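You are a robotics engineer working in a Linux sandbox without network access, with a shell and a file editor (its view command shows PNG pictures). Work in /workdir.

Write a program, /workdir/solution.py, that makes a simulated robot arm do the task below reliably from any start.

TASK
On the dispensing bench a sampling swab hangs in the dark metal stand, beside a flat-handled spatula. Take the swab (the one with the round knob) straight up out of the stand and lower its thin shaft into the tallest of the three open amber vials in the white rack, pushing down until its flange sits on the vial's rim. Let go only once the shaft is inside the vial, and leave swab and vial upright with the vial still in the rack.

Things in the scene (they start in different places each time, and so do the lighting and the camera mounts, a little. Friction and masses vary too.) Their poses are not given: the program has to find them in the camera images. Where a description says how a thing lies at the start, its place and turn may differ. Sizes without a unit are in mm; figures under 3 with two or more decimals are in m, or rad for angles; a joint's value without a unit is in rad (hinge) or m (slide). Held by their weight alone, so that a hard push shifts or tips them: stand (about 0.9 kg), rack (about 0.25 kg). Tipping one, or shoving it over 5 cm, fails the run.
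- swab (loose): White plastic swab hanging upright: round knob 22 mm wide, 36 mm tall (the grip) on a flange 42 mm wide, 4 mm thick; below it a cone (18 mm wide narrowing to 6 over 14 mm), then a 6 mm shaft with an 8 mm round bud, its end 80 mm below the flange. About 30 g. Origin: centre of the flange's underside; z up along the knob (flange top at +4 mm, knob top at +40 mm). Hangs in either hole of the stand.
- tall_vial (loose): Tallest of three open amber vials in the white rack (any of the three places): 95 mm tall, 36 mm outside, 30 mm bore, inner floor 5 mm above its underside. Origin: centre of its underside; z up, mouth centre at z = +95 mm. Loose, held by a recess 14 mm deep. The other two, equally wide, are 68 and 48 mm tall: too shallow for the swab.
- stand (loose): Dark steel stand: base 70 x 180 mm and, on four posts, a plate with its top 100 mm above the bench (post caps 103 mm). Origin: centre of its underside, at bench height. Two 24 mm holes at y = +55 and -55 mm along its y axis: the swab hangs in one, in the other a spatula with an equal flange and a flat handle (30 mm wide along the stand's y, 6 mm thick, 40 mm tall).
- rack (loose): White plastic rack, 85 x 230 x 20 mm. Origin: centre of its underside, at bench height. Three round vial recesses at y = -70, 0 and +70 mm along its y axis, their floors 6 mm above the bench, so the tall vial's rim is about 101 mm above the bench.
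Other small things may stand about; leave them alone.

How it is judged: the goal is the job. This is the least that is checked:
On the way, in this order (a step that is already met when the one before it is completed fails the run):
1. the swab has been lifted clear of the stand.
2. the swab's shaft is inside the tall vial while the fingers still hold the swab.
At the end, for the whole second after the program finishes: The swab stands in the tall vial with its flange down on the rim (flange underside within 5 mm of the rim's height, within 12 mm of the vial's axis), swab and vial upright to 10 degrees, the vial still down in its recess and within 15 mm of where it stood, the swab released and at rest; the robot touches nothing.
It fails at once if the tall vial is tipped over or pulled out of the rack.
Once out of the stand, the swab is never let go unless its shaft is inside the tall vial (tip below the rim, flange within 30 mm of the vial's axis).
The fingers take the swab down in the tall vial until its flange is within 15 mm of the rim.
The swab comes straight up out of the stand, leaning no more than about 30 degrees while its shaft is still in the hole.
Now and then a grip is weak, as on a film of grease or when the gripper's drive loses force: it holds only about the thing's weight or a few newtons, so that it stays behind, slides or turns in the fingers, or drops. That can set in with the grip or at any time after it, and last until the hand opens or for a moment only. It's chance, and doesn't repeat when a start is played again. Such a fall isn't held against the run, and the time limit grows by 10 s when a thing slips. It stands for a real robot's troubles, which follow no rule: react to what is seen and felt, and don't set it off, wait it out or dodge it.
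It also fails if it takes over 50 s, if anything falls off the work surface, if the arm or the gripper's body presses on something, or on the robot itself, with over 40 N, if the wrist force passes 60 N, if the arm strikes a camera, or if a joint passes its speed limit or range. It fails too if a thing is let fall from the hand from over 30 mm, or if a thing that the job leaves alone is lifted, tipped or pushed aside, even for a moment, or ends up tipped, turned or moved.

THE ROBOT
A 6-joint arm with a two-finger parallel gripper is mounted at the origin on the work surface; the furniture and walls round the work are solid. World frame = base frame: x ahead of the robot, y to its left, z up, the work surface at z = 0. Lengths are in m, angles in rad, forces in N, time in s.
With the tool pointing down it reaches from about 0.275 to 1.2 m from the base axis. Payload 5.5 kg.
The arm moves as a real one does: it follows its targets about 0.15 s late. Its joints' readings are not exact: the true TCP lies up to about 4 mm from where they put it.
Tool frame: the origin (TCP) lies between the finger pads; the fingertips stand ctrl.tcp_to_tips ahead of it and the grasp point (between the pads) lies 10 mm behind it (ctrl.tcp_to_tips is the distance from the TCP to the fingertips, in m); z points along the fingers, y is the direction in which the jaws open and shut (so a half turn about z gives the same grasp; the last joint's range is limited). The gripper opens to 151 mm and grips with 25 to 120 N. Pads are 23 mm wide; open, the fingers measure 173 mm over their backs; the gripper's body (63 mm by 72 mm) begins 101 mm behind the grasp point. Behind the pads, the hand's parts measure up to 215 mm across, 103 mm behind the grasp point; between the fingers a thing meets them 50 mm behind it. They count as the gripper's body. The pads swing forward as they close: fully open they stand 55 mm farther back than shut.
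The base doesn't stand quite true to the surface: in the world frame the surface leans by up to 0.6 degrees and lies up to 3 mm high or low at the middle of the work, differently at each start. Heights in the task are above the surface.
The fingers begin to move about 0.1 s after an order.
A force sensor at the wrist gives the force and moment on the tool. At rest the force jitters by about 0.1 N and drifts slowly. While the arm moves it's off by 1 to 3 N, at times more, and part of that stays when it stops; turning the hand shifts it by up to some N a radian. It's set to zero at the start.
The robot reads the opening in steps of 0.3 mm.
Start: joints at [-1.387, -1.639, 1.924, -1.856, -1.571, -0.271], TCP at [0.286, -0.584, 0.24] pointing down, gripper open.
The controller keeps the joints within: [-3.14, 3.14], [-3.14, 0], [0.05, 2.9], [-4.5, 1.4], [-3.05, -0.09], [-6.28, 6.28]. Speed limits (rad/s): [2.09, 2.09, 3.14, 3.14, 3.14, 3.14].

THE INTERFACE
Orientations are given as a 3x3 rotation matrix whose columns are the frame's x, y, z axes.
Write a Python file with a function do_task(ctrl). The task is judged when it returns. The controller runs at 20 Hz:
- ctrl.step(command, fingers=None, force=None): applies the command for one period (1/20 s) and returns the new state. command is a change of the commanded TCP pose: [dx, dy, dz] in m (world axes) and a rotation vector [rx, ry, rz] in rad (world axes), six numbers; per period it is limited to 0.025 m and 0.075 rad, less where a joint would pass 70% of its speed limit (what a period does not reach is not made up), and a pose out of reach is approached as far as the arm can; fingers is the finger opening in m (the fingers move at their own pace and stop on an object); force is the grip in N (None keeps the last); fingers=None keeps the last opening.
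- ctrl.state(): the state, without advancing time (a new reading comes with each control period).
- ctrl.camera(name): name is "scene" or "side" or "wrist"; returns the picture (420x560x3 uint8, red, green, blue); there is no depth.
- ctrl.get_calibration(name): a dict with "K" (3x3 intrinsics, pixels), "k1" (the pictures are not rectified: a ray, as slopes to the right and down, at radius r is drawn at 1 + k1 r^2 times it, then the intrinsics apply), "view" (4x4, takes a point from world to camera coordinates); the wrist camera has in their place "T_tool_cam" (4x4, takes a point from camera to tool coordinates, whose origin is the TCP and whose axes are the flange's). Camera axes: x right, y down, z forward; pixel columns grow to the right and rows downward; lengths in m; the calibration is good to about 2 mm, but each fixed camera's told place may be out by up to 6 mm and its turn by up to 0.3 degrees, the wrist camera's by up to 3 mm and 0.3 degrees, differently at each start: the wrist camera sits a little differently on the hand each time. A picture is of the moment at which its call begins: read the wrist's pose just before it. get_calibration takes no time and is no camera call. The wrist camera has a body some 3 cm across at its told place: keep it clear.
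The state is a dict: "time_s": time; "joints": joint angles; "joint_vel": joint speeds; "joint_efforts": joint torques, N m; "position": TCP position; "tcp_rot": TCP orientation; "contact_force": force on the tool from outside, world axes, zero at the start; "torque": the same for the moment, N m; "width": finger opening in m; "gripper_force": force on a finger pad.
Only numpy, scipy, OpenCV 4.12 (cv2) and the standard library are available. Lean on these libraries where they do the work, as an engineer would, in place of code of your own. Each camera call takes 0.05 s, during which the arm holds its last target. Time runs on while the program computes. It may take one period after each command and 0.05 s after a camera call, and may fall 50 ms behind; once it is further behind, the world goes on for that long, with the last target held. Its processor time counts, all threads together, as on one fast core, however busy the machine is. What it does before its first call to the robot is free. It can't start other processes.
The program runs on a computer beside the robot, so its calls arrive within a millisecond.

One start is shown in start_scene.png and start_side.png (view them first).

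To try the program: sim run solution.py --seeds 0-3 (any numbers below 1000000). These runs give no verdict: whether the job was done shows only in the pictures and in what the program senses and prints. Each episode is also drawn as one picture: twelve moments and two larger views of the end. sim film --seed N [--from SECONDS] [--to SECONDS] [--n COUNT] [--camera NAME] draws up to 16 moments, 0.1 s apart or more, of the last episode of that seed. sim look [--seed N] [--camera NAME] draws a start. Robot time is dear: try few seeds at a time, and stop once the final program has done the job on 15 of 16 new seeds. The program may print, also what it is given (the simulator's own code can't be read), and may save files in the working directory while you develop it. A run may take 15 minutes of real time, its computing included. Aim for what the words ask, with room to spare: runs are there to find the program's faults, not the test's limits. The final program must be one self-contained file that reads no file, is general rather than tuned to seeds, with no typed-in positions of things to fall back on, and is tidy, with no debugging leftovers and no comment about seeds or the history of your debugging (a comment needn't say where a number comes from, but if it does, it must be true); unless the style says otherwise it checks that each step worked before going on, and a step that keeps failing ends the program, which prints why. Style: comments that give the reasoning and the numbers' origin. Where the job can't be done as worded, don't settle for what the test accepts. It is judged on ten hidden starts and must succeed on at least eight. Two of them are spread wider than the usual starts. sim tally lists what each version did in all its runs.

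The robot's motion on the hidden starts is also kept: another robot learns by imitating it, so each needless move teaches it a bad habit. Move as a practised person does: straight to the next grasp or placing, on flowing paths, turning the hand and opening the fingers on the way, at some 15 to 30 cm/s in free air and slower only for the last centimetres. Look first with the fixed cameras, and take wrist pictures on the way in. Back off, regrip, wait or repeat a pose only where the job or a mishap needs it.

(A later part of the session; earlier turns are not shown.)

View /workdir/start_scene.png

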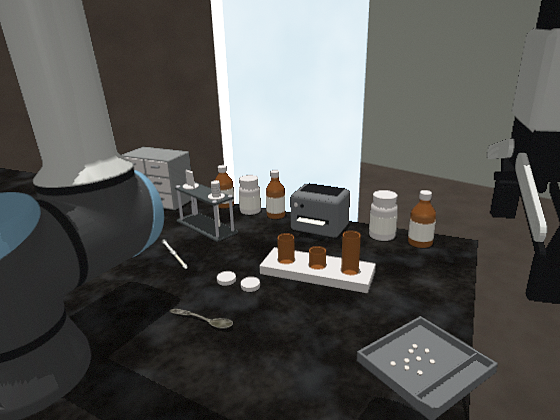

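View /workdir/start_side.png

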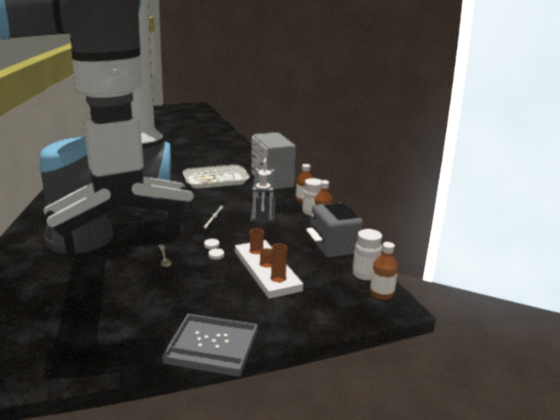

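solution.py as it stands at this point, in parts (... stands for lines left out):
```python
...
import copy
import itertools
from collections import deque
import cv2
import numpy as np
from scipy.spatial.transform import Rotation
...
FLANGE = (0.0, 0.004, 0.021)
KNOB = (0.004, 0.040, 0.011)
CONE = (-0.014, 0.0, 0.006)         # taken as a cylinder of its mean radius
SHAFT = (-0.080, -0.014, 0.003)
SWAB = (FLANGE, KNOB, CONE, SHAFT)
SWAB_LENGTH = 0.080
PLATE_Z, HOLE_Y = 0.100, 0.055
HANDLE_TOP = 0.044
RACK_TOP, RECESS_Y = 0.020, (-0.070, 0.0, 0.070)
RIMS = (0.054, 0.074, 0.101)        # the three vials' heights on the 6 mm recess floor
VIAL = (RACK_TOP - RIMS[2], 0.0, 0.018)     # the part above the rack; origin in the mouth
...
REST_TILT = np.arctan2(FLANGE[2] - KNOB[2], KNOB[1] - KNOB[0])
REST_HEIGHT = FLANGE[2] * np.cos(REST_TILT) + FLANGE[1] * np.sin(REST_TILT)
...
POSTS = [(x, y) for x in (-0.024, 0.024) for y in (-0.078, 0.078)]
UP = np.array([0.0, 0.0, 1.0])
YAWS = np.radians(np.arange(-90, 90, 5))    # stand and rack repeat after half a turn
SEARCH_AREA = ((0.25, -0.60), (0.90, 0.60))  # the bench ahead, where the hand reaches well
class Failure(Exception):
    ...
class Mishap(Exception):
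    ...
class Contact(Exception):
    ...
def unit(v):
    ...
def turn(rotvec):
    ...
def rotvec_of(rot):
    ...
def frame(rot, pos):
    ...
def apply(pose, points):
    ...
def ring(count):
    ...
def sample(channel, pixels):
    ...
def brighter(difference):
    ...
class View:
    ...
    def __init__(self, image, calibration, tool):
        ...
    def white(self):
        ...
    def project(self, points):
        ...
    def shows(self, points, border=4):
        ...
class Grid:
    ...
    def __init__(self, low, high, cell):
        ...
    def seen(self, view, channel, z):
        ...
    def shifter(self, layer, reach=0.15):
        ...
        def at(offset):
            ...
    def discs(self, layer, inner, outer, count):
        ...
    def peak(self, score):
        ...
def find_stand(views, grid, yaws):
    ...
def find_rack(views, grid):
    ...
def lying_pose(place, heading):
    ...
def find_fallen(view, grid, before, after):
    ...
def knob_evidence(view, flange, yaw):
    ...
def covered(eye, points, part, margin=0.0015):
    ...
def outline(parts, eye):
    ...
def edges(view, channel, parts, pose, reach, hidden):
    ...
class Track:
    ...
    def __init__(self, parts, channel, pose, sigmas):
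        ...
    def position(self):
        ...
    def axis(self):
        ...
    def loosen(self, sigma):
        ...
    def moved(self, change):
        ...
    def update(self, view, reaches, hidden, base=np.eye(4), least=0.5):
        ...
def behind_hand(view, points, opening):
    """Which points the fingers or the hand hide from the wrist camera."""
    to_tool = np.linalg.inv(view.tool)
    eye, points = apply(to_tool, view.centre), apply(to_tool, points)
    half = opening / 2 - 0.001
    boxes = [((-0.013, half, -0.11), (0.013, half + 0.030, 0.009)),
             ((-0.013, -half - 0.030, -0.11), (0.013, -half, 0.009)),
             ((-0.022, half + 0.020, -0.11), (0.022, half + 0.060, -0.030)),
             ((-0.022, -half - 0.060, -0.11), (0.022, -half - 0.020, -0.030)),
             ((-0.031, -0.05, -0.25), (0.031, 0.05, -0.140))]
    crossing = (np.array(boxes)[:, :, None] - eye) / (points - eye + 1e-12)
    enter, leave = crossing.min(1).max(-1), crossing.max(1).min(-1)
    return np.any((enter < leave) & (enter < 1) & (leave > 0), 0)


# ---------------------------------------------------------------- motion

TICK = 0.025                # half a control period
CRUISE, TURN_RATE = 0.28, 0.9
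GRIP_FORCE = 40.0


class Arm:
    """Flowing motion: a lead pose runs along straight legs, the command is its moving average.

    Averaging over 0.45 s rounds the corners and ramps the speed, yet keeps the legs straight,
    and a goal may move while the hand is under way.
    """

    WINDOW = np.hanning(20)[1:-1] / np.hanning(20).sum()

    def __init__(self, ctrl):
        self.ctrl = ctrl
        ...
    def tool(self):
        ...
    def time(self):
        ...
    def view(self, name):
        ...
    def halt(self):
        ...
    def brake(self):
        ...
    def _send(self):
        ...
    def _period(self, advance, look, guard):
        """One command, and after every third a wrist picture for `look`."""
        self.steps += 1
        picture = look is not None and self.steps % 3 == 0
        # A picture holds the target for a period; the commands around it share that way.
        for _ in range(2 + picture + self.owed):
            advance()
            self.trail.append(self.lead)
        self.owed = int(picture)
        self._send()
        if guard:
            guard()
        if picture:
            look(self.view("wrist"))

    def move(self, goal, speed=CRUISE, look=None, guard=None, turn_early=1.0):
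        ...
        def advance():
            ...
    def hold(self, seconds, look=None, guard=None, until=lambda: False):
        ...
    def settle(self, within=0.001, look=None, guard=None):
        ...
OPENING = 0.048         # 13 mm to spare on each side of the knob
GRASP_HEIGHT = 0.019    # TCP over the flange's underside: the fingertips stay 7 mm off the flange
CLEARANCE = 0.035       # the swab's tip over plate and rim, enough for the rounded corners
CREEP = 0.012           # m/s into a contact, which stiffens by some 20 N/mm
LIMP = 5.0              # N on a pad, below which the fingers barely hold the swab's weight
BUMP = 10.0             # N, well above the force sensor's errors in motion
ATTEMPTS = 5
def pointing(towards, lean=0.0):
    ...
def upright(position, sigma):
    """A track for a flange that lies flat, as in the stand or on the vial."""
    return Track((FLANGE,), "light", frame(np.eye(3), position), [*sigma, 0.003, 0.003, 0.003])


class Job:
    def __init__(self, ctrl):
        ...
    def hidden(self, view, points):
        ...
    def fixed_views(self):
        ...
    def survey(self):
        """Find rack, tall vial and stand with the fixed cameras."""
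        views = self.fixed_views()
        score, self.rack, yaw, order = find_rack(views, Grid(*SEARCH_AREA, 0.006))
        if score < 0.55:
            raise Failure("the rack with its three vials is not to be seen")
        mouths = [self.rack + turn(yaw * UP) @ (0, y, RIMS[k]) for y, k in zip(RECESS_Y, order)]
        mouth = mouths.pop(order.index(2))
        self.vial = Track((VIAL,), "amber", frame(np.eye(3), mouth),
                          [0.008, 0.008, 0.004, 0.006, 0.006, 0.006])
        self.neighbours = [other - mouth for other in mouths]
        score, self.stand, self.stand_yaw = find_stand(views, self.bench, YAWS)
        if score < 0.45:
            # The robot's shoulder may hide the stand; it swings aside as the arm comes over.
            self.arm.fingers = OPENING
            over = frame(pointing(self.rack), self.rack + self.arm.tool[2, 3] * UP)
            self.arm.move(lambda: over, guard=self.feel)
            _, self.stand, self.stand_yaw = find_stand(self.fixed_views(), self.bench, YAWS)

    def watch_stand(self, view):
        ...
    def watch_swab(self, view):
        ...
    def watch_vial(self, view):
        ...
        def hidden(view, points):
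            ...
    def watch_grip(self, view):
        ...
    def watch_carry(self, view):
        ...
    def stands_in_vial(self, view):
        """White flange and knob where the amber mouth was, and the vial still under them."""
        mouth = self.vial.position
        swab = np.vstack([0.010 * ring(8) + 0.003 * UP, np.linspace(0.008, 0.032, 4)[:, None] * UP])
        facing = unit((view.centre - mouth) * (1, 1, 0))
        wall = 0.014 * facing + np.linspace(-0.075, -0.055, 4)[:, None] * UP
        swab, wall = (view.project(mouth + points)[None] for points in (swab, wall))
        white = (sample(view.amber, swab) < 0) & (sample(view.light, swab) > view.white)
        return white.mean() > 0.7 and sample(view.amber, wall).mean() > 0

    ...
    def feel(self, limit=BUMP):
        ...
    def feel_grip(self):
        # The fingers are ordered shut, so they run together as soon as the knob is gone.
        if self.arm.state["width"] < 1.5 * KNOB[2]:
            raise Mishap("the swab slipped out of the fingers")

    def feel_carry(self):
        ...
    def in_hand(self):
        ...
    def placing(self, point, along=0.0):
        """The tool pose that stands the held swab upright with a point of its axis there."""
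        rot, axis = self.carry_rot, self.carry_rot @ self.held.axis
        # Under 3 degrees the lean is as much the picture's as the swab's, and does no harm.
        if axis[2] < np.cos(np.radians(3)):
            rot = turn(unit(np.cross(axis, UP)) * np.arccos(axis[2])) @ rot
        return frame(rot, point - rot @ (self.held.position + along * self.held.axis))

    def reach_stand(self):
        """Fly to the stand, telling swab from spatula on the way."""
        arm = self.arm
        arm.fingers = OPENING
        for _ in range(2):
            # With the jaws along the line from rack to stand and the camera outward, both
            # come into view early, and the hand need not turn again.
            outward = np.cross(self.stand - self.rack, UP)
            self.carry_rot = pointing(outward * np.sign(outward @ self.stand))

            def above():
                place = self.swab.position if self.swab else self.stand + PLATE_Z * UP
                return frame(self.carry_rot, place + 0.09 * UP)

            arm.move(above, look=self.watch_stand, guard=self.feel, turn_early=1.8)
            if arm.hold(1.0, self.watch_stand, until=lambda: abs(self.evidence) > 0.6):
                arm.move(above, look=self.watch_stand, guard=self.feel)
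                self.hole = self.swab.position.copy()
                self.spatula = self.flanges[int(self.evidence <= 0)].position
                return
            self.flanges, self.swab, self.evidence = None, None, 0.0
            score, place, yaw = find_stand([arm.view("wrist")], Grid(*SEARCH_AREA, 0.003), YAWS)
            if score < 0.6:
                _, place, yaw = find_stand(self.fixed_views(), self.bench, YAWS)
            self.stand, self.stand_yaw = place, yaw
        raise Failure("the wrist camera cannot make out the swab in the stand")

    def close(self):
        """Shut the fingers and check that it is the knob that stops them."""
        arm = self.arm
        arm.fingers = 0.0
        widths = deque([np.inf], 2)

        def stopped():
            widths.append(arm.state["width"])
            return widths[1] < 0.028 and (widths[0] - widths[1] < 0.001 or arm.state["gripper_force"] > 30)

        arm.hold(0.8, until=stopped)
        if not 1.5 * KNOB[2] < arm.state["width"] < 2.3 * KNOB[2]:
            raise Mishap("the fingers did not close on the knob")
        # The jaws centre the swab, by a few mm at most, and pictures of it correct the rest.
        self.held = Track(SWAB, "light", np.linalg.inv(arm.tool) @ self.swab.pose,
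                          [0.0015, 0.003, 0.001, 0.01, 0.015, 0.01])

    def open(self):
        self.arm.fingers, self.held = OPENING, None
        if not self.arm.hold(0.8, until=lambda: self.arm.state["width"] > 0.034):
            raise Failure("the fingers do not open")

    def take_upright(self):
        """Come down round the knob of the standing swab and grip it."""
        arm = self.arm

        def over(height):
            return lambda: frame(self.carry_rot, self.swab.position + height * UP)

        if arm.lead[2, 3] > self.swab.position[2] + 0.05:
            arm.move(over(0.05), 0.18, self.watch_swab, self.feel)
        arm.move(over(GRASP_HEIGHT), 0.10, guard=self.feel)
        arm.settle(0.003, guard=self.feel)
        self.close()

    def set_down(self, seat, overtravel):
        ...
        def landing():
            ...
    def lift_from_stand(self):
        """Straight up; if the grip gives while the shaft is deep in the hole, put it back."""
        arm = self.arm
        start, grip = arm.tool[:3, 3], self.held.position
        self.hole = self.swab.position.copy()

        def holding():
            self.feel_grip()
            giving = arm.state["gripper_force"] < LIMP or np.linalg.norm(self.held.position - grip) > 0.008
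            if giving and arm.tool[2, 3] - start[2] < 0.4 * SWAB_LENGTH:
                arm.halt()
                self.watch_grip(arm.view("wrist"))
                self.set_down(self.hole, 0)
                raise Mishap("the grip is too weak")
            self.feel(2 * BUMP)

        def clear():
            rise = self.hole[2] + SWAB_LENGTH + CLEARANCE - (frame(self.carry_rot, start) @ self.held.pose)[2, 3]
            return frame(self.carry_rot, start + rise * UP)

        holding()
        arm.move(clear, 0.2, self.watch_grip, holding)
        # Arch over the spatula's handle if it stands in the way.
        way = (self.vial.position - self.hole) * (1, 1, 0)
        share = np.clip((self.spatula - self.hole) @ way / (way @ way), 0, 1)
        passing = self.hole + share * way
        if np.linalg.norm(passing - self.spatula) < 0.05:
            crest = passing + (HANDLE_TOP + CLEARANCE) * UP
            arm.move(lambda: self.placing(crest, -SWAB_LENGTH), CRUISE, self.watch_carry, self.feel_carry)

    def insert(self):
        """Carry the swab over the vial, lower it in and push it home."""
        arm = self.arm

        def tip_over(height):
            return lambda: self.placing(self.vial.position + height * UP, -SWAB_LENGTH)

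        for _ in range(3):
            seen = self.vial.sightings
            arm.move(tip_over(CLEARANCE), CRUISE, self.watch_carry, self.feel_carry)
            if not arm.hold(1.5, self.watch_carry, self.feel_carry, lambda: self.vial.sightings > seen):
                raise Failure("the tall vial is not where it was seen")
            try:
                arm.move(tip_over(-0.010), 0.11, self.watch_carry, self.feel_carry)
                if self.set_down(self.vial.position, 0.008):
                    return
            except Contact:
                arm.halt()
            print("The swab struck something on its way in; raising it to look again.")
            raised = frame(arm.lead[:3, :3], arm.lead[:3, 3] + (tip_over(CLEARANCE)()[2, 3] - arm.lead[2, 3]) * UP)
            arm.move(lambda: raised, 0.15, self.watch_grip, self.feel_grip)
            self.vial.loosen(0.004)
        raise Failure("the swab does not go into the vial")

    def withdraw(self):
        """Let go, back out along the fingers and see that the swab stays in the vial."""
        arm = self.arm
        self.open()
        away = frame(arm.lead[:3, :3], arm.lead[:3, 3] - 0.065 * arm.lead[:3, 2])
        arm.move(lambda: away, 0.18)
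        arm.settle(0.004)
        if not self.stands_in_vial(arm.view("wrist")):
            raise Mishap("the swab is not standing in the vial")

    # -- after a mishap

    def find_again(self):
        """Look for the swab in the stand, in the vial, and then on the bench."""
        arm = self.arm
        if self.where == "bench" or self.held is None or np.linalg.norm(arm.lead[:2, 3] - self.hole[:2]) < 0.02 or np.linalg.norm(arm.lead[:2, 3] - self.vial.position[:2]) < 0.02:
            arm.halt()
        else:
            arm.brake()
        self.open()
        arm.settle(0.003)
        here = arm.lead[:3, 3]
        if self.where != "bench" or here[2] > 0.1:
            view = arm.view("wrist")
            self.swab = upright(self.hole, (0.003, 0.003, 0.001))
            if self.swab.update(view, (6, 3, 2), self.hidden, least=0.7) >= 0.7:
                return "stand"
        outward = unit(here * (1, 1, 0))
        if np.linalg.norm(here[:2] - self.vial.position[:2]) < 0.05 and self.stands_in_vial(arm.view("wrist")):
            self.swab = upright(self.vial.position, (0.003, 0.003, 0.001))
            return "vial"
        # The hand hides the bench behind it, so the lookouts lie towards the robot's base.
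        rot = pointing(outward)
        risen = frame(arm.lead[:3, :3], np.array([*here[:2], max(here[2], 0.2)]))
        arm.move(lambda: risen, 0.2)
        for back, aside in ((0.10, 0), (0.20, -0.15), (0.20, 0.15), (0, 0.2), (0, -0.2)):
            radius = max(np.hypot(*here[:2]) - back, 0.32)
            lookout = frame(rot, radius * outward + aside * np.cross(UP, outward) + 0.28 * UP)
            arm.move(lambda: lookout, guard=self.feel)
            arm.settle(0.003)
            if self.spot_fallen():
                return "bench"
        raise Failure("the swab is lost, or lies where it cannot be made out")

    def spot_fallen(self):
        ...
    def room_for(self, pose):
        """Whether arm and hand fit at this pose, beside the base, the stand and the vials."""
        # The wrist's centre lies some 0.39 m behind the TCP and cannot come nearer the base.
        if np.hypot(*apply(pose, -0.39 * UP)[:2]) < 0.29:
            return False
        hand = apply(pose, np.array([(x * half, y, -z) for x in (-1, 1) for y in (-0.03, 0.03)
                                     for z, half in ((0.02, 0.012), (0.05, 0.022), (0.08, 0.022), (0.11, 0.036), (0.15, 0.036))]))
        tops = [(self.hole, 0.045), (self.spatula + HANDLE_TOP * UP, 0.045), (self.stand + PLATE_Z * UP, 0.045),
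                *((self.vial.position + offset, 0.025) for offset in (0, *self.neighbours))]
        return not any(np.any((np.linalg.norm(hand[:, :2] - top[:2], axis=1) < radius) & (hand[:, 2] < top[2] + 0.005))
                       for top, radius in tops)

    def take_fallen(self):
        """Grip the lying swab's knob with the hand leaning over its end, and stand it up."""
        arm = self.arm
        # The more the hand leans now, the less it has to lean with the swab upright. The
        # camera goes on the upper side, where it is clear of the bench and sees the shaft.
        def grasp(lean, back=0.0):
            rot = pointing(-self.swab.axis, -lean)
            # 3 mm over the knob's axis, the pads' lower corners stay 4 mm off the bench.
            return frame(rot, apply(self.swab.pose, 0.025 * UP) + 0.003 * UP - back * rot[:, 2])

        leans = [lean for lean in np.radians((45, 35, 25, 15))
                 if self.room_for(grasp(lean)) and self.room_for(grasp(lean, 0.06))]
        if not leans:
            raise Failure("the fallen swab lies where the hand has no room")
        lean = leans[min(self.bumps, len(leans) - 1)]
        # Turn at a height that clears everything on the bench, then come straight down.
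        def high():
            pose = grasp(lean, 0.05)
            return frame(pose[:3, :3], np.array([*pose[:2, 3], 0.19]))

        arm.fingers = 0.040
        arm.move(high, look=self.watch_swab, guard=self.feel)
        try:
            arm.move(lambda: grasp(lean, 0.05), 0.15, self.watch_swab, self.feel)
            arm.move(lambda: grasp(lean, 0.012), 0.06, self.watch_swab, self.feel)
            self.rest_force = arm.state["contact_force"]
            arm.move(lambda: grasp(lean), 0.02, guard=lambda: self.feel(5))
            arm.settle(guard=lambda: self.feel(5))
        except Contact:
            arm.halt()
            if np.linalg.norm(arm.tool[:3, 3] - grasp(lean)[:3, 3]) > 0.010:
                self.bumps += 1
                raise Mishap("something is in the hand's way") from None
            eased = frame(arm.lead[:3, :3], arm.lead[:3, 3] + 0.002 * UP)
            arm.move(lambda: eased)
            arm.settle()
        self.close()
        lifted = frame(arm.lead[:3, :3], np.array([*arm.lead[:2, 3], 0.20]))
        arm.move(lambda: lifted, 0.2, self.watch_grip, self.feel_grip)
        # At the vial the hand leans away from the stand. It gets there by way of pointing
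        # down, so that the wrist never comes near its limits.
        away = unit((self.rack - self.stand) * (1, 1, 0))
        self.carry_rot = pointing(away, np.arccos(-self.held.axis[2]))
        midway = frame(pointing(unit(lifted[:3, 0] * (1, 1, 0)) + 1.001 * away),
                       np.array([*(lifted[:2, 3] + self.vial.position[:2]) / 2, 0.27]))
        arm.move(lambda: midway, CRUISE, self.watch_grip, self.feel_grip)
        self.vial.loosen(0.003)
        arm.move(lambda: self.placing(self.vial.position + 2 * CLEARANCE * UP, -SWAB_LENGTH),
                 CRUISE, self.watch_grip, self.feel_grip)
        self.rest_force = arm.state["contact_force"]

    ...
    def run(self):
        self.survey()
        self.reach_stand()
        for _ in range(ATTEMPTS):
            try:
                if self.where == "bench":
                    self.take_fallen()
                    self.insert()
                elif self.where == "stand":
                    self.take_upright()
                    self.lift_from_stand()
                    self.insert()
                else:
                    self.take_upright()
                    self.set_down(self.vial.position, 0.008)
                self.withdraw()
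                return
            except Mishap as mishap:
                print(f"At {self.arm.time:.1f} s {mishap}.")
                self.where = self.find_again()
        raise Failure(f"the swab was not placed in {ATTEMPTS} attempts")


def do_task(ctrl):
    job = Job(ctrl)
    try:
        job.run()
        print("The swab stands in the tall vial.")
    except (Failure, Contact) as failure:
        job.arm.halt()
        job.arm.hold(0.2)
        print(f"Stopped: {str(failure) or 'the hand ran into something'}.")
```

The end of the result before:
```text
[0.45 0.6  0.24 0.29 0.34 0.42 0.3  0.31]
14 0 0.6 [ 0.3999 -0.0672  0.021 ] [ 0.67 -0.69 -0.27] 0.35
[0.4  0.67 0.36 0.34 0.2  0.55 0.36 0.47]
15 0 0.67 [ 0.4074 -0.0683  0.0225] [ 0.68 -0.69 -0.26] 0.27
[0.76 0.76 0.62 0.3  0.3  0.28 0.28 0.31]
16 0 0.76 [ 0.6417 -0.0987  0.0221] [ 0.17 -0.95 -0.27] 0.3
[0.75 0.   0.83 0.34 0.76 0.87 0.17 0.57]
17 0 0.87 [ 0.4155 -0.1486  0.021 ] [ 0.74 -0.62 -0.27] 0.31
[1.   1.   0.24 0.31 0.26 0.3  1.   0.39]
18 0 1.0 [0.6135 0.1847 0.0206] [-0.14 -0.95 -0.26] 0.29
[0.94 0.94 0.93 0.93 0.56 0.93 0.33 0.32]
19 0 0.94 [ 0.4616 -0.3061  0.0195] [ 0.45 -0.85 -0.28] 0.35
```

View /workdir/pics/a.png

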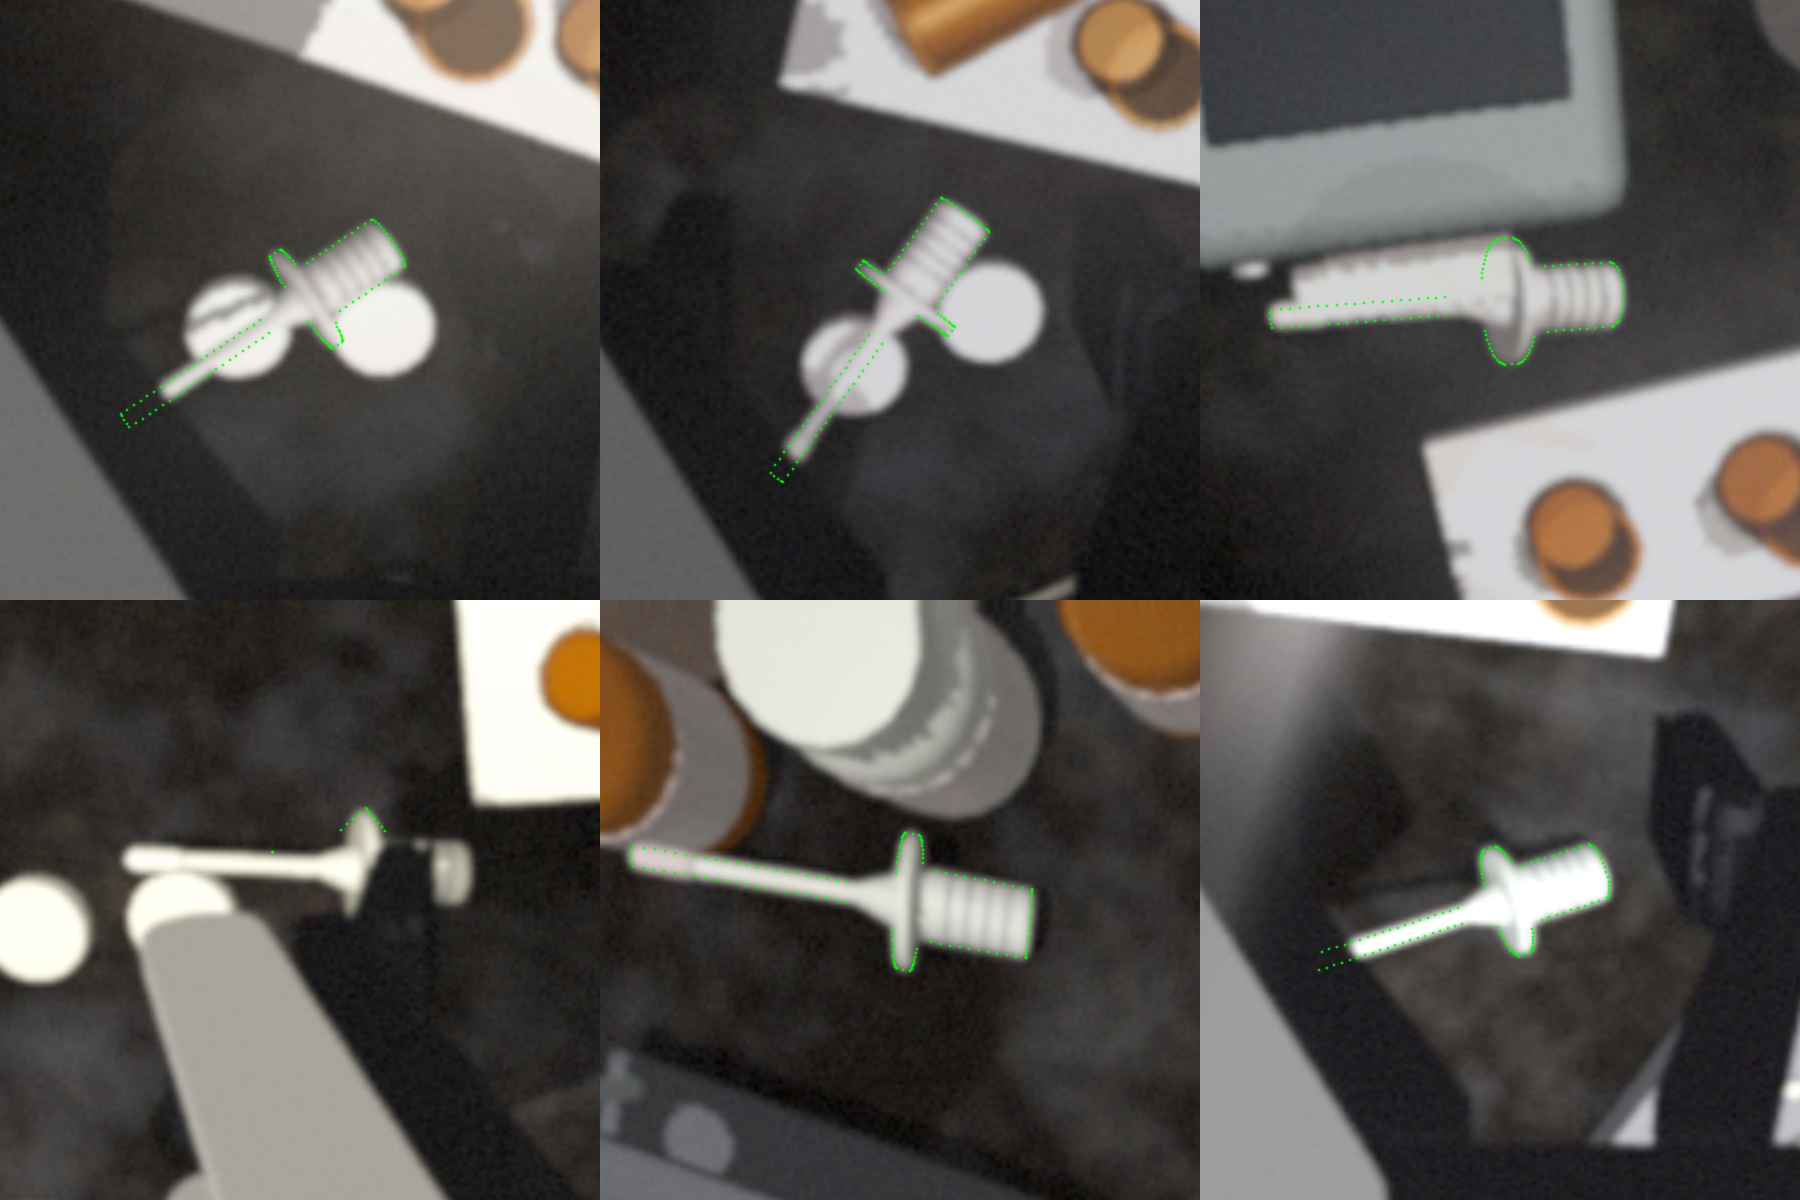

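```bash
cd /workdir; cat > b_arm.py <<'E'


# ---------------------------------------------------------------- motion

TICK = 0.025            # half a control period
CRUISE = 0.28           # m/s in free air
TURN_RATE = 0.9         # rad/s
GRIP_FORCE = 30.0       # N: a hundred times the swab's weight


class Arm:
    """Flowing motion: a lead pose runs along straight legs, the command is its moving average.

    Averaging over 0.45 s rounds the corners and ramps the speed, yet keeps the legs straight,
    and a goal may move while the hand is under way.
    """

    WINDOW = np.hanning(20)[1:-1] / np.hanning(20).sum()

    def __init__(self, ctrl):
        self.ctrl = ctrl
        self.calibration = {name: ctrl.get_calibration(name) for name in ("scene", "side", "wrist")}
        self.state = ctrl.state()
        self.force_drift = np.zeros(3)
        self.fingers = None
        self.steps = 0
        self.command = self.tool
        self.stop()

    @property
    def tool(self):
        return frame(self.state["tcp_rot"], self.state["position"])

    @property
    def time(self):
        return self.state["time_s"]

    @property
    def push(self):
        """The wrist force less its mean over about the last second, which is mostly drift."""
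        return self.state["contact_force"] - self.force_drift

    def view(self, name):
        self.state = self.ctrl.state()
        return View(self.ctrl.camera(name), self.calibration[name], self.tool)

    def stop(self, at_once=False):
        """Drop the motion under way: run out to the last command, or stay right here."""
        self.lead = self.tool if at_once else self.command
        self.trail = deque([self.lead] * len(self.WINDOW), len(self.WINDOW))
        self.owed = 0

    def _send(self):
        mean = np.tensordot(self.WINDOW, np.array(self.trail), 1)
        shift = mean[:3, 3] - self.command[:3, 3]
        left, _, right = np.linalg.svd(mean[:3, :3])
        spin = rotvec_of(left @ right @ self.command[:3, :3].T)
        # Stay inside the controller's limits, or the command kept here would part from its own.
        share = 1 / max(1, np.linalg.norm(shift) / 0.0245, np.linalg.norm(spin) / 0.07)
        shift, spin = share * shift, share * spin
        self.command = frame(turn(spin) @ self.command[:3, :3], self.command[:3, 3] + shift)
        self.force_drift += 0.05 * self.push
        self.state = self.ctrl.step(np.concatenate([shift, spin]), self.fingers, GRIP_FORCE)

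    def _period(self, advance, look, guard):
        """One command, and after every third a wrist picture for `look`."""
        self.steps += 1
        picture = look is not None and self.steps % 3 == 0
        # A picture holds the target for a period; the commands around it share that way.
        for _ in range(2 + picture + self.owed):
            advance()
            self.trail.append(self.lead)
        self.owed = int(picture)
        self._send()
        if guard:
            guard()
        if picture:
            look(self.view("wrist"))

    def move(self, goal, speed=CRUISE, look=None, guard=None, turn_early=1.0):
        """Run the lead to a pose, or to what `goal()` gives; on return the hand still moves."""
        arrived = False

        def advance():
            nonlocal arrived
            target = goal() if callable(goal) else goal
            shift = target[:3, 3] - self.lead[:3, 3]
            spin = rotvec_of(target[:3, :3] @ self.lead[:3, :3].T)
            turn_ticks = np.linalg.norm(spin) / TURN_RATE / TICK
            ticks = max(1.0, np.linalg.norm(shift) / speed / TICK, turn_ticks)
            spin = spin / max(1.0, turn_ticks, ticks / turn_early)
            self.lead = frame(turn(spin) @ self.lead[:3, :3], self.lead[:3, 3] + shift / ticks)
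            arrived = ticks == 1.0

        while not arrived:
            self._period(advance, look, guard)

    def shifted(self, shift):
        return frame(self.lead[:3, :3], self.lead[:3, 3] + shift)

    def hold(self, seconds, look=None, guard=None, until=lambda: False):
        """Keep the lead where it is; True if the condition is met before the time is up."""
        end = self.time + seconds
        while not until():
            if self.time >= end:
                return False
            self._period(lambda: None, look, guard)
        return True

    def settle(self, within=0.001, guard=None):
        self.hold(0.9, guard=guard,
                  until=lambda: np.linalg.norm(self.state["position"] - self.lead[:3, 3]) < within)
E
cat > c_task.py <<'E'


# ---------------------------------------------------------------- the job

OPENING = 0.048         # 13 mm to spare on each side of the knob
GRASP_HEIGHT = 0.019    # TCP over the flange's underside: the fingertips stay 7 mm off the flange
HOVER_HEIGHT = 0.090    # the same on arrival: the rounded corner passes well over the handles
CLEARANCE = 0.035       # the swab's tip over plate and rim, enough for the rounded corners
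CREEP = 0.012           # m/s into a contact, which stiffens by some 20 N/mm
LIMP = 5.0              # N on a pad, below which the fingers barely hold the swab's weight
BUMP = 10.0             # N, well above the force sensor's errors in motion
ATTEMPTS = 5


def level(v):
    return v * (1, 1, 0)


def pointing(towards, lean=0.0):
    """The hand pointing down, its camera on the side `towards`, its body leaning that way."""
    side = unit(level(towards))
    return turn(lean * np.cross(UP, side)) @ np.column_stack([side, np.cross(-UP, side), -UP])


def flat_flange(position, sigma):
    """A track for a flange that lies flat, as in the stand or on the vial."""
    return Track((FLANGE,), "light", frame(np.eye(3), position), [*sigma, 0.003, 0.003, 0.003])


class Job:
    def __init__(self, ctrl):
        self.bench = Grid(*SEARCH_AREA, 0.004)
        self.arm = Arm(ctrl)
        self.flanges = None     # the two in the stand, once the wrist camera has them
        self.evidence = 0.0     # positive if the second of them carries the knob
        self.swab = None        # its track in the world, while it is not in the fingers
        self.held = None        # its track in the tool frame, while it is
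        self.slipped = False    # it has moved in the fingers
        self.bumps = 0          # tries at a fallen swab that met an obstacle

    # -- looking

    def hidden(self, view, points):
        return behind_hand(view, points, self.arm.state["width"])

    def fixed_views(self):
        return [self.arm.view("scene"), self.arm.view("side")]

    def survey(self):
        """Find rack, tall vial and stand with the fixed cameras."""
        self.first_views = self.fixed_views()
        score, self.rack, yaw, order = find_rack(self.first_views, Grid(*SEARCH_AREA, 0.006))
        if score < 0.55:
            raise Failure("the rack with its three vials is not to be seen")
        mouths = [self.rack + turn(yaw * UP) @ (0, y, RIMS[k]) for y, k in zip(RECESS_Y, order)]
        mouth = mouths.pop(order.index(2))
        self.vial = Track((VIAL,), "amber", frame(np.eye(3), mouth),
                          [0.008, 0.008, 0.004, 0.006, 0.006, 0.006])
        self.neighbours = [other - mouth for other in mouths]
        score, self.stand, self.stand_yaw = find_stand(self.first_views, self.bench, YAWS)
        if score < 0.48:
            # The robot's shoulder may hide the stand; it swings aside as the arm comes over.
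            self.arm.fingers = OPENING
            self.arm.move(frame(pointing(self.rack), self.rack + self.arm.tool[2, 3] * UP),
                          guard=self.feel)
            _, self.stand, self.stand_yaw = find_stand(self.fixed_views(), self.bench, YAWS)

    def watch_stand(self, view):
        if self.flanges is None:
            if not view.shows(self.stand + PLATE_Z * UP):
                return
            near = Grid(self.stand[:2] - 0.13, self.stand[:2] + 0.13, 0.002)
            yaws = self.stand_yaw + np.radians(np.arange(-12, 13, 2))
            score, place, yaw = find_stand([view], near, yaws)
            if score < 0.7:
                return
            self.stand, self.stand_yaw = place, yaw
            self.flanges = [flat_flange(place + turn(yaw * UP) @ (0, y, PLATE_Z), (0.005, 0.005, 0.004))
                            for y in (-HOLE_Y, HOLE_Y)]
        if min([flange.update(view, (4, 2), self.hidden) for flange in self.flanges]) >= 0.5:
            first, second = (knob_evidence(view, f.position, self.stand_yaw) for f in self.flanges)
            self.evidence += second - first
            self.swab = self.flanges[int(self.evidence > 0)]

    def watch_swab(self, view):
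        self.swab.update(view, (4, 2), self.hidden)

    def watch_vial(self, view):
        if not view.shows(self.vial.position, 20):
            return

        def hidden(view, points):
            mask = self.hidden(view, points)
            for offset in self.neighbours:
                mouth = self.vial.position + offset
                mask |= covered(view.centre - mouth, points - mouth, (RACK_TOP - mouth[2], 0, VIAL[2]))
            if self.held:
                to_swab = np.linalg.inv(view.tool @ self.held.pose)
                for part in SWAB:
                    mask |= covered(apply(to_swab, view.centre), apply(to_swab, points), part, 0.003)
            return mask

        # The joints' error changes along the way, so the latest pictures should count most.
        self.vial.loosen(0.0005)
        self.vial.update(view, (10, 4, 2) if self.vial.sightings < 2 else (4, 2), hidden, least=0.65)

    def slackened(self, swing):
        """The held swab's track, left free to slide along its axis and to swing between the pads."""
        held, jaws = copy.copy(self.held), np.array([0.0, 1.0, 0.0])
        ways = np.array([[*(0.012 * held.axis), 0, 0, 0],
                         [*(swing * np.cross(jaws, held.position)), *(swing * jaws)]])
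        held.covariance = held.covariance + ways.T @ ways
        return held

    def watch_grip(self, view):
        """Follow the swab in the fingers.

        White things below blot out parts of its outline, so a new pose has to fit clearly
        better than the old. A plain slide, the likeliest slip, is tried first.
        """
        share = self.held.update(view, (2, 2), self.hidden, view.tool, least=0.7)
        if share >= 0.7:
            return
        least = max(0.7, share + 0.2)
        for swing in (0.01, 0.15):
            held = self.slackened(swing)
            if held.update(view, (10, 4, 2), self.hidden, view.tool, least) >= least:
                self.held, self.slipped = held, True
                return

    def check_lean(self):
        """After a slip: the fixed cameras see the shaft from the side, and so its lean."""
        self.held, self.slipped = self.slackened(0.1), False
        for view in (self.arm.view("wrist"), *self.fixed_views()):
            self.held.update(view, (6, 3, 2), self.hidden, view.tool, least=0.55)

    def watch_carry(self, view):
        self.watch_grip(view)
        self.watch_vial(view)

    def stands_in_vial(self, view):
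        """White flange and knob where the amber mouth was, and the vial still under them."""
        mouth = self.vial.position
        swab = mouth + np.vstack([0.010 * ring(8) + 0.003 * UP, np.outer((0.01, 0.02, 0.03), UP)])
        wall = mouth + 0.014 * unit(level(view.centre - mouth)) - np.outer((0.06, 0.07, 0.08), UP)
        if not view.shows(swab).all() or self.hidden(view, swab).mean() > 0.3:
            return False
        swab, wall = view.project(swab)[None], view.project(wall)[None]
        white = (sample(view.amber, swab) < 0) & (sample(view.light, swab) > view.white)
        return white.mean() > 0.7 and sample(view.amber, wall).mean() > 0

    # -- feeling

    def feel(self, limit=BUMP):
        if np.linalg.norm(self.arm.push) > limit:
            raise Contact("the hand ran into something")

    def feel_grip(self):
        # The fingers are ordered shut, so they run together as soon as the knob is gone.
        if self.arm.state["width"] < 1.5 * KNOB[2]:
            raise Mishap("the swab slipped out of the fingers")

    def feel_carry(self):
        self.feel_grip()
        self.feel()

    # -- handling

    def flange_height(self, tool):
        return apply(tool, self.held.position)[2]

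    def placing(self, point, along=0.0):
        """The tool pose that stands the held swab upright with a point of its axis there."""
        rot, axis = self.carry_rot, self.carry_rot @ self.held.axis
        # A lean under 3 degrees is as much the picture's as the swab's, and does no harm.
        excess = np.arccos(min(axis[2], 1.0)) - np.radians(3)
        if excess > 0:
            rot = turn(excess * unit(np.cross(axis, UP))) @ rot
        return frame(rot, point - rot @ (self.held.position + along * self.held.axis))

    def tip_over_vial(self, height):
        return lambda: self.placing(self.vial.position + height * UP, -SWAB_LENGTH)

    def over_swab(self, height):
        def goal():
            place = self.swab.position if self.swab else self.stand + PLATE_Z * UP
            return frame(self.grasp_rot, place + height * UP)
        return goal

    def reach_stand(self):
        """Fly to the stand, telling swab from spatula on the way."""
        arm = self.arm
        arm.fingers = OPENING
        hover = self.over_swab(HOVER_HEIGHT)
        for _ in range(2):
            # With the jaws along the line from rack to stand and the camera outward, both
            # come into view early, and the hand need not turn again.
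            outward = np.cross(self.stand - self.rack, UP)
            self.grasp_rot = pointing(outward * np.sign(outward @ self.stand))
            arm.move(hover, look=self.watch_stand, guard=self.feel, turn_early=1.8)
            if arm.hold(1.2, self.watch_stand, self.feel, lambda: abs(self.evidence) > 0.6):
                self.hole = self.swab.position
                self.spatula = self.flanges[int(self.evidence < 0)].position
                return
            self.flanges, self.swab, self.evidence = None, None, 0.0
            score, place, yaw = find_stand([arm.view("wrist")], Grid(*SEARCH_AREA, 0.003), YAWS)
            if score < 0.6:
                _, place, yaw = find_stand(self.fixed_views(), self.bench, YAWS)
            self.stand, self.stand_yaw = place, yaw
        raise Failure("the wrist camera cannot make out the swab in the stand")

    def close(self):
        """Shut the fingers and check that it is the knob that stops them."""
        arm = self.arm
        arm.fingers = 0.0
        widths = deque([np.inf], 2)

        def stopped():
            widths.append(arm.state["width"])
            still = widths[1] < 0.028 and widths[0] - widths[1] < 0.001
            return still or arm.state["gripper_force"] > 0.8 * GRIP_FORCE

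        arm.hold(0.8, until=stopped)
        if not 1.5 * KNOB[2] < arm.state["width"] < 2.3 * KNOB[2]:
            raise Mishap("the fingers did not close on the knob")
        # The jaws centre the swab by a few mm at most, which its pictures then show.
        self.held = Track(SWAB, "light", np.linalg.inv(arm.tool) @ self.swab.pose,
                          [0.0015, 0.003, 0.001, 0.01, 0.015, 0.01])
        self.carry_rot, self.slipped = arm.lead[:3, :3], False

    def open(self):
        self.arm.fingers, self.held = OPENING, None
        if not self.arm.hold(0.8, until=lambda: self.arm.state["width"] > 0.036):
            raise Failure("the fingers do not open")

    def take_upright(self):
        """Come down round the knob of the standing swab and grip it."""
        arm = self.arm
        if np.linalg.norm(level(arm.lead[:3, 3] - self.swab.position)) > 0.010:
            arm.move(self.over_swab(HOVER_HEIGHT), CRUISE, self.watch_swab, self.feel)
        if arm.lead[2, 3] > self.swab.position[2] + 0.05:
            arm.move(self.over_swab(0.05), 0.18, self.watch_swab, self.feel)
        arm.move(self.over_swab(GRASP_HEIGHT), 0.10, guard=self.feel)
        arm.settle(0.003, self.feel)
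        self.close()

    def set_down(self, seat, press):
        """Lower the held swab's flange to a seat; False if it is stopped on the way."""
        arm = self.arm

        def gap():
            return self.flange_height(arm.tool) - seat[2]

        def landing():
            self.feel_grip()
            if arm.push[2] > (3.0 if gap() < 0.007 else BUMP):
                raise Contact

        try:
            # The heights are good to about 3 mm, so the last 5 mm are felt for.
            if self.flange_height(arm.lead) > seat[2] + 0.005:
                arm.move(lambda: self.placing(seat + 0.005 * UP), 0.13, self.watch_grip, landing)
            if press:
                # In a weak grip the knob slides instead of showing a force, hence the end stop.
                arm.move(self.placing(seat - 0.008 * UP), CREEP, guard=landing)
            arm.settle(guard=landing)
        except Contact:
            arm.stop(at_once=True)
        return gap() < 0.010

    def lift_from_stand(self):
        """Straight up; if the grip gives while the shaft is deep in the hole, put it back."""
        arm = self.arm
        start, grip = arm.lead, self.held.position
        self.hole = self.swab.position

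        def holding():
            self.feel_grip()
            slid = np.linalg.norm(self.held.position - grip) > 0.008
            deep = arm.tool[2, 3] - start[2, 3] < SWAB_LENGTH / 2
            if deep and (slid or arm.state["gripper_force"] < LIMP):
                arm.stop(at_once=True)
                self.watch_grip(arm.view("wrist"))
                self.set_down(self.hole, press=False)
                raise Mishap("the grip is too weak")
            self.feel(2 * BUMP)

        def clear():
            rise = self.hole[2] + SWAB_LENGTH + CLEARANCE - self.flange_height(start)
            return frame(start[:3, :3], start[:3, 3] + rise * UP)

        holding()
        arm.move(clear, 0.2, self.watch_grip, holding)
        # Arch over the spatula's handle if it stands in the way.
        way = level(self.vial.position - self.hole)
        passing = self.hole + way * np.clip((self.spatula - self.hole) @ way / (way @ way), 0, 1)
        if np.linalg.norm(passing - self.spatula) < 0.05:
            crest = passing + (HANDLE_TOP + CLEARANCE) * UP
            arm.move(lambda: self.placing(crest, -SWAB_LENGTH), CRUISE, self.watch_carry, self.feel_carry)

    def insert(self):
        """Carry the swab over the vial, lower it in and push it home."""
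        arm = self.arm
        above = self.tip_over_vial(CLEARANCE)
        arm.move(above, CRUISE, self.watch_carry, self.feel_carry)
        if not arm.hold(1.5, self.watch_carry, self.feel_carry, lambda: self.vial.sightings >= 2):
            raise Failure("the wrist camera cannot make out the tall vial")
        for _ in range(3):
            if self.slipped:
                arm.settle(0.01, self.feel_carry)
                self.check_lean()
            if np.linalg.norm(above()[:3, 3] - arm.lead[:3, 3]) > 0.003:
                arm.move(above, 0.15, self.watch_carry, self.feel_carry)
            try:
                arm.move(self.tip_over_vial(-0.010), 0.11, self.watch_carry, self.feel_carry)
                if self.set_down(self.vial.position, press=True):
                    return
            except Contact:
                arm.stop(at_once=True)
            print(f"At {arm.time:.1f} s the swab met something on its way into the vial.")
            rise = above()[2, 3] - arm.lead[2, 3]
            arm.move(arm.shifted(rise * UP), 0.15, self.watch_grip, self.feel_grip)
            self.vial.loosen(0.004)
            self.slipped = True
        raise Failure("the swab does not go into the vial")

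    def withdraw(self):
        """Let go, back out along the fingers and see that the swab stays in the vial."""
        arm = self.arm
        self.open()
        arm.move(arm.shifted(-0.065 * arm.lead[:3, 2]), 0.18)
        arm.settle(0.004)
        if not self.stands_in_vial(arm.view("wrist")):
            raise Mishap("the swab is not standing in the vial")

    # -- after a mishap

    def find_again(self):
        """Look for the swab from here, then from a few lookouts; say where it is."""
        arm = self.arm
        arm.stop(at_once=arm.command[2, 3] < arm.tool[2, 3] - 0.002)
        self.open()
        here = level(arm.lead[:3, 3])
        outward = unit(here)
        # The hand hides the bench behind it, so the first lookouts lie towards the robot's base.
        lookouts = [frame(pointing(outward), max(np.linalg.norm(here) - back, 0.32) * outward
                          + aside * np.cross(UP, outward) + 0.28 * UP)
                    for back, aside in ((0.12, 0), (0.22, -0.15), (0.22, 0.15), (0, 0.2), (0, -0.2))]
        for lookout in (None, *lookouts):
            if lookout is not None:
                arm.move(arm.shifted(max(0.22 - arm.lead[2, 3], 0) * UP), 0.2)
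                arm.move(lookout, guard=self.feel)
            arm.settle(0.003)
            view = arm.view("wrist")
            self.swab = flat_flange(self.hole, (0.003, 0.003, 0.001))
            if self.swab.update(view, (6, 3, 2), self.hidden, least=0.7) >= 0.7:
                return "stand"
            if self.stands_in_vial(view):
                self.swab = flat_flange(self.vial.position, (0.002, 0.002, 0.001))
                return "vial"
            if self.spot_fallen():
                return "bench"
        raise Failure("the swab is lost, or lies where it cannot be made out")

    def spot_fallen(self):
        """True once two looks running show the swab lying in the same place: it may roll."""
        last = None
        for _ in range(6):
            view = self.arm.view("wrist")
            around = Grid(view.centre[:2] - 0.33, view.centre[:2] + 0.33, 0.003)
            tracks = [Track(SWAB, "light", pose, [0.004, 0.004, 0.004, 0.05, 0.05, 0.08])
                      for pose in find_fallen(view, around, self.first_views, self.fixed_views())
                      if not self.hidden(view, apply(pose, np.outer((-0.03, 0, 0.02, 0.04), UP))).any()]
            shares = [track.update(view, (5, 3, 2), self.hidden) for track in tracks]
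            if max(shares, default=0) < 0.55:
                return False
            self.swab = tracks[np.argmax(shares)]
            if last is not None and np.linalg.norm(self.swab.position - last) < 0.002:
                return True
            last = self.swab.position
        return False

    def room_for(self, pose):
        """Whether arm and hand fit at this pose, beside the base, the stand and the vials."""
        # The wrist's centre lies some 0.39 m behind the TCP and keeps the arm's least reach.
        if np.linalg.norm(level(apply(pose, -0.39 * UP))) < 0.28:
            return False
        # The hand's corners, from its half thickness at distances behind the TCP.
        profile = ((0.02, 0.012), (0.05, 0.022), (0.08, 0.022), (0.11, 0.036), (0.15, 0.036))
        hand = apply(pose, np.array([(side * half, y, -back) for back, half in profile
                                     for side in (-1, 1) for y in (-0.03, 0, 0.03)]))
        columns = [(self.hole, 0.04), (self.stand + PLATE_Z * UP, 0.04),
                   (self.spatula + HANDLE_TOP * UP, 0.04),
                   *((self.vial.position + offset, 0.025) for offset in (0, *self.neighbours))]
        return not any(np.any((np.linalg.norm(level(hand - top), axis=1) < radius)
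                              & (hand[:, 2] < top[2] + 0.005)) for top, radius in columns)

    def take_fallen(self):
        """Grip the lying swab's knob, with the hand leaning over the knob's end."""
        arm = self.arm

        def grasp(lean, back=0.0):
            # The camera goes on the upper side, where it clears the bench and sees the shaft.
            rot = pointing(-self.swab.axis, -lean)
            # With the TCP 3 mm over the knob's axis, the pads' corners stay 4 mm off the bench.
            return frame(rot, apply(self.swab.pose, 0.025 * UP) + 0.003 * UP - back * rot[:, 2])

        # The more the hand leans now, the less it has to lean with the swab upright.
        leans = [lean for lean in np.radians((45, 30, 15))
                 if self.room_for(grasp(lean)) and self.room_for(grasp(lean, 0.05))]
        if self.bumps >= len(leans):
            raise Failure("the fallen swab lies where the hand has no room")
        lean = leans[self.bumps]

        def high():
            pose = grasp(lean, 0.05)
            return frame(pose[:3, :3], level(pose[:3, 3]) + 0.19 * UP)

        arm.fingers = 0.040
        arm.move(arm.shifted(max(0.19 - arm.lead[2, 3], 0) * UP), 0.2)
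        self.swab.loosen(0.002)
        try:
            arm.move(high, CRUISE, self.watch_swab, self.feel)
            arm.move(lambda: grasp(lean, 0.05), 0.10, self.watch_swab, self.feel)
            arm.move(lambda: grasp(lean, 0.018), 0.05, self.watch_swab, self.feel)
            arm.move(grasp(lean), 1.5 * CREEP, guard=lambda: self.feel(BUMP / 2))
            arm.settle(guard=lambda: self.feel(BUMP / 2))
        except Contact:
            arm.stop(at_once=True)
            if np.linalg.norm(arm.tool[:3, 3] - grasp(lean)[:3, 3]) > 0.012:
                self.bumps += 1
                raise Mishap("something is in the hand's way") from None
            # The pads already reach the knob; ease off, since they swing forward in closing.
            arm.move(arm.shifted(-0.003 * arm.lead[:3, 2]))
            arm.settle()
        self.close()

    def stand_up(self):
        """Lift the swab off the bench and turn it upright on the way to the vial."""
        arm = self.arm
        arm.move(arm.shifted((0.20 - arm.lead[2, 3]) * UP), 0.2, self.watch_grip, self.feel_grip)
        # At the vial the hand leans away from the stand. It gets there by way of pointing
        # down, which keeps the wrist from its limits.
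        away = unit(self.rack - self.stand)
        self.carry_rot = pointing(away, np.arccos(-self.held.axis[2]))
        midway = frame(pointing(unit(level(arm.lead[:3, 0])) + away),
                       level(arm.lead[:3, 3] + self.vial.position) / 2 + 0.27 * UP)
        arm.move(midway, CRUISE, self.watch_grip, self.feel_grip)
        # The falling swab may have struck the vial, so it has to be seen afresh.
        self.vial.loosen(0.003)
        self.vial.sightings = 0
        arm.move(self.tip_over_vial(2 * CLEARANCE), CRUISE, self.watch_carry, self.feel_grip)

    def run(self):
        self.survey()
        self.reach_stand()
        where = "stand"
        for _ in range(ATTEMPTS):
            try:
                if where == "stand":
                    self.take_upright()
                    self.lift_from_stand()
                    self.insert()
                elif where == "bench":
                    self.take_fallen()
                    self.stand_up()
                    self.insert()
                else:
                    # It fell into the vial by itself; the fingers still have to seat it.
                    self.take_upright()
                    self.set_down(self.vial.position, press=True)
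                self.withdraw()
                return
            except Mishap as mishap:
                print(f"At {self.arm.time:.1f} s {mishap}.")
                where = self.find_again()
        raise Failure(f"the swab was not placed in {ATTEMPTS} attempts")


def do_task(ctrl):
    job = Job(ctrl)
    try:
        job.run()
        print("The swab stands in the tall vial.")
    except (Failure, Contact) as reason:
        job.arm.stop(at_once=True)
        job.arm.hold(0.2)
        print(f"Stopped: {reason}.")
E
cat > e_dbg.py <<'E'

def _wrap(name,post):
    f=getattr(Job,name)
    def g(s,*a,**k):
        r=f(s,*a,**k); post(s,r); return r
    setattr(Job,name,g)
np.set_printoptions(precision=1,suppress=True)
def _h(s): return 'held %s tilt %s'%(s.held.position*1e3,np.degrees(s.held.axis[:2]))
_wrap('reach_stand',lambda s,r:print(' stand t%.2f ev %.1f n%d'%(s.arm.time,s.evidence,s.swab.sightings),s.swab.position*1e3))
_wrap('close',lambda s,r:print(' closed t%.2f w%.1f g%.0f'%(s.arm.time,s.arm.state['width']*1e3,s.arm.state['gripper_force']),_h(s)))
_wrap('check_lean',lambda s,r:print(' lean t%.2f'%s.arm.time,_h(s)))
_wrap('set_down',lambda s,r:print(' down t%.2f'%s.arm.time,r,'gap %.1f'%((s.flange_height(s.arm.tool)-s.vial.position[2])*1e3),'push',s.arm.push,'g%.0f'%s.arm.state['gripper_force'],'vial',s.vial.position*1e3,s.vial.sightings,_h(s),s.slipped))
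_wrap('find_again',lambda s,r:print(' found t%.2f'%s.arm.time,r,s.swab.position*1e3,np.round(s.swab.axis*100)))
E
cat > mk.sh <<'E'
cat a_geo.py b_arm.py c_task.py > solution.py; cat solution.py e_dbg.py d_log.py $1 > dev.py
E
sh mk.sh; sim run dev.py --seeds 20-27 | tee o.txt | grep -v drawn | sed 's/(forces.*limit)//'
```

```text
seed 20: ran (11.1 s)
  peaks : {'wrist_N': 15.23, 'joint_speed': 0.37}
  printed:
    LOG 403672
     stand t3.25 ev 3.4 n4 [509.3 269.4  99. ]
     closed t4.55 w20.1 g30 held [-0.2  0.  19.3] tilt [ 0. -0.]
     down t8.70 True gap 0.1 push [-0.9  0.4 10.2] g31 vial [ 535.2 -181.2  101.9] 7 held [-0.4  0.3 20. ] tilt [-0.2 -0.4] False
    The swab stands in the tall vial.
seed 21: ran (10.15 s)
  peaks : {'wrist_N': 13.17, 'joint_speed': 0.36}
  printed:
    LOG 397901
     stand t2.95 ev 3.9 n4 [526.9 162.4 100.9]
     closed t4.20 w20.1 g30 held [-0.2 -0.1 19.3] tilt [ 0. -0.]
     down t7.75 True gap -1.5 push [-0.6  0.4  9.2] g31 vial [ 531.  -120.6  104.1] 7 held [-1.   0.5 19.9] tilt [ 1.5 -0.3] False
    The swab stands in the tall vial.
seed 22: ran (11.15 s)
  peaks : {'wrist_N': 11.41, 'joint_speed': 0.38}
  printed:
    LOG 395990
     stand t3.25 ev 4.4 n5 [489.  261.3  97.2]
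     closed t4.55 w20.1 g30 held [-0.2  0.  19.3] tilt [ 0.  -0.1]
     down t8.75 True gap 0.8 push [-1.   0.5  4. ] g31 vial [ 508.2 -233.    97.7] 7 held [-0.3  0.6 20.3] tilt [ 0.1 -0. ] False
    The swab stands in the tall vial.
seed 23: ran (11.0 s)
  peaks : {'wrist_N': 17.14, 'joint_speed': 0.38}
  printed:
    LOG 401417
     stand t3.35 ev 4.1 n4 [520.1 284.4 102.5]
     closed t4.60 w20.1 g30 held [-0.2  0.  19.3] tilt [ 0. -0.]
     down t8.60 True gap -0.9 push [-1.4  0.7 12.3] g31 vial [ 574.9 -116.3  105.7] 7 held [-0.7  0.4 20.1] tilt [-0.3  0. ] False
    The swab stands in the tall vial.
seed 24: ran (9.7 s)
  peaks : {'wrist_N': 11.97, 'joint_speed': 0.33}
  printed:
    LOG 401891
     stand t2.55 ev -2.3 n2 [567.5  33.1 100.2]
     closed t3.80 w20.1 g30 held [-0.2 -0.1 19.3] tilt [ 0. -0.]
     down t7.30 True gap -2.5 push [-0.5  1.2  6.6] g31 vial [ 562.8 -222.   101.9] 7 held [-0.9 -2.6 19.5] tilt [0.8 0.1] False
    The swab stands in the tall vial.
seed 25: ran (9.7 s)
  peaks : {'wrist_N': 18.1, 'joint_speed': 0.32}
  printed:
    LOG 401277
     stand t2.60 ev 3.9 n4 [544.8  51.8 102.7]
     closed t3.90 w20.1 g30 held [-0.2 -0.  19.3] tilt [ 0.  -0.1]
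     down t7.30 True gap 3.4 push [-0.5  1.2 13.9] g31 vial [ 534.8 -261.7   99.7] 7 held [-0.5 -2.2 19.6] tilt [ 0.8 -0. ] False
    The swab stands in the tall vial.
seed 26: ran (9.25 s)
  peaks : {'wrist_N': 18.57, 'joint_speed': 0.34}
  printed:
    LOG 387750
     stand t2.55 ev -2.5 n2 [536.5  28.6 101.5]
     closed t3.80 w19.9 g30 held [-0.2 -0.  19.2] tilt [0. 0.]
     down t6.85 True gap 2.5 push [-1.1  1.3 13.6] g31 vial [ 497.5 -199.7   99.6] 7 held [-0.8 -0.8 19.8] tilt [ 1.5 -0.2] False
    The swab stands in the tall vial.
seed 27: ran (10.55 s)
  peaks : {'wrist_N': 11.02, 'joint_speed': 0.36}
  printed:
    LOG 401605
     stand t2.55 ev -3.2 n2 [493.8  55.4 100.5]
     closed t3.85 w20.1 g30 held [-0.2 -0.1 19.2] tilt [ 0. -0.]
     down t8.15 True gap -6.6 push [-0.6  1.2  9.5] g31 vial [ 517.1 -321.6  105.2] 6 held [-0.4  2.2 20. ] tilt [-0.5 -0. ] False
    The swab stands in the tall vial.
8 run
```

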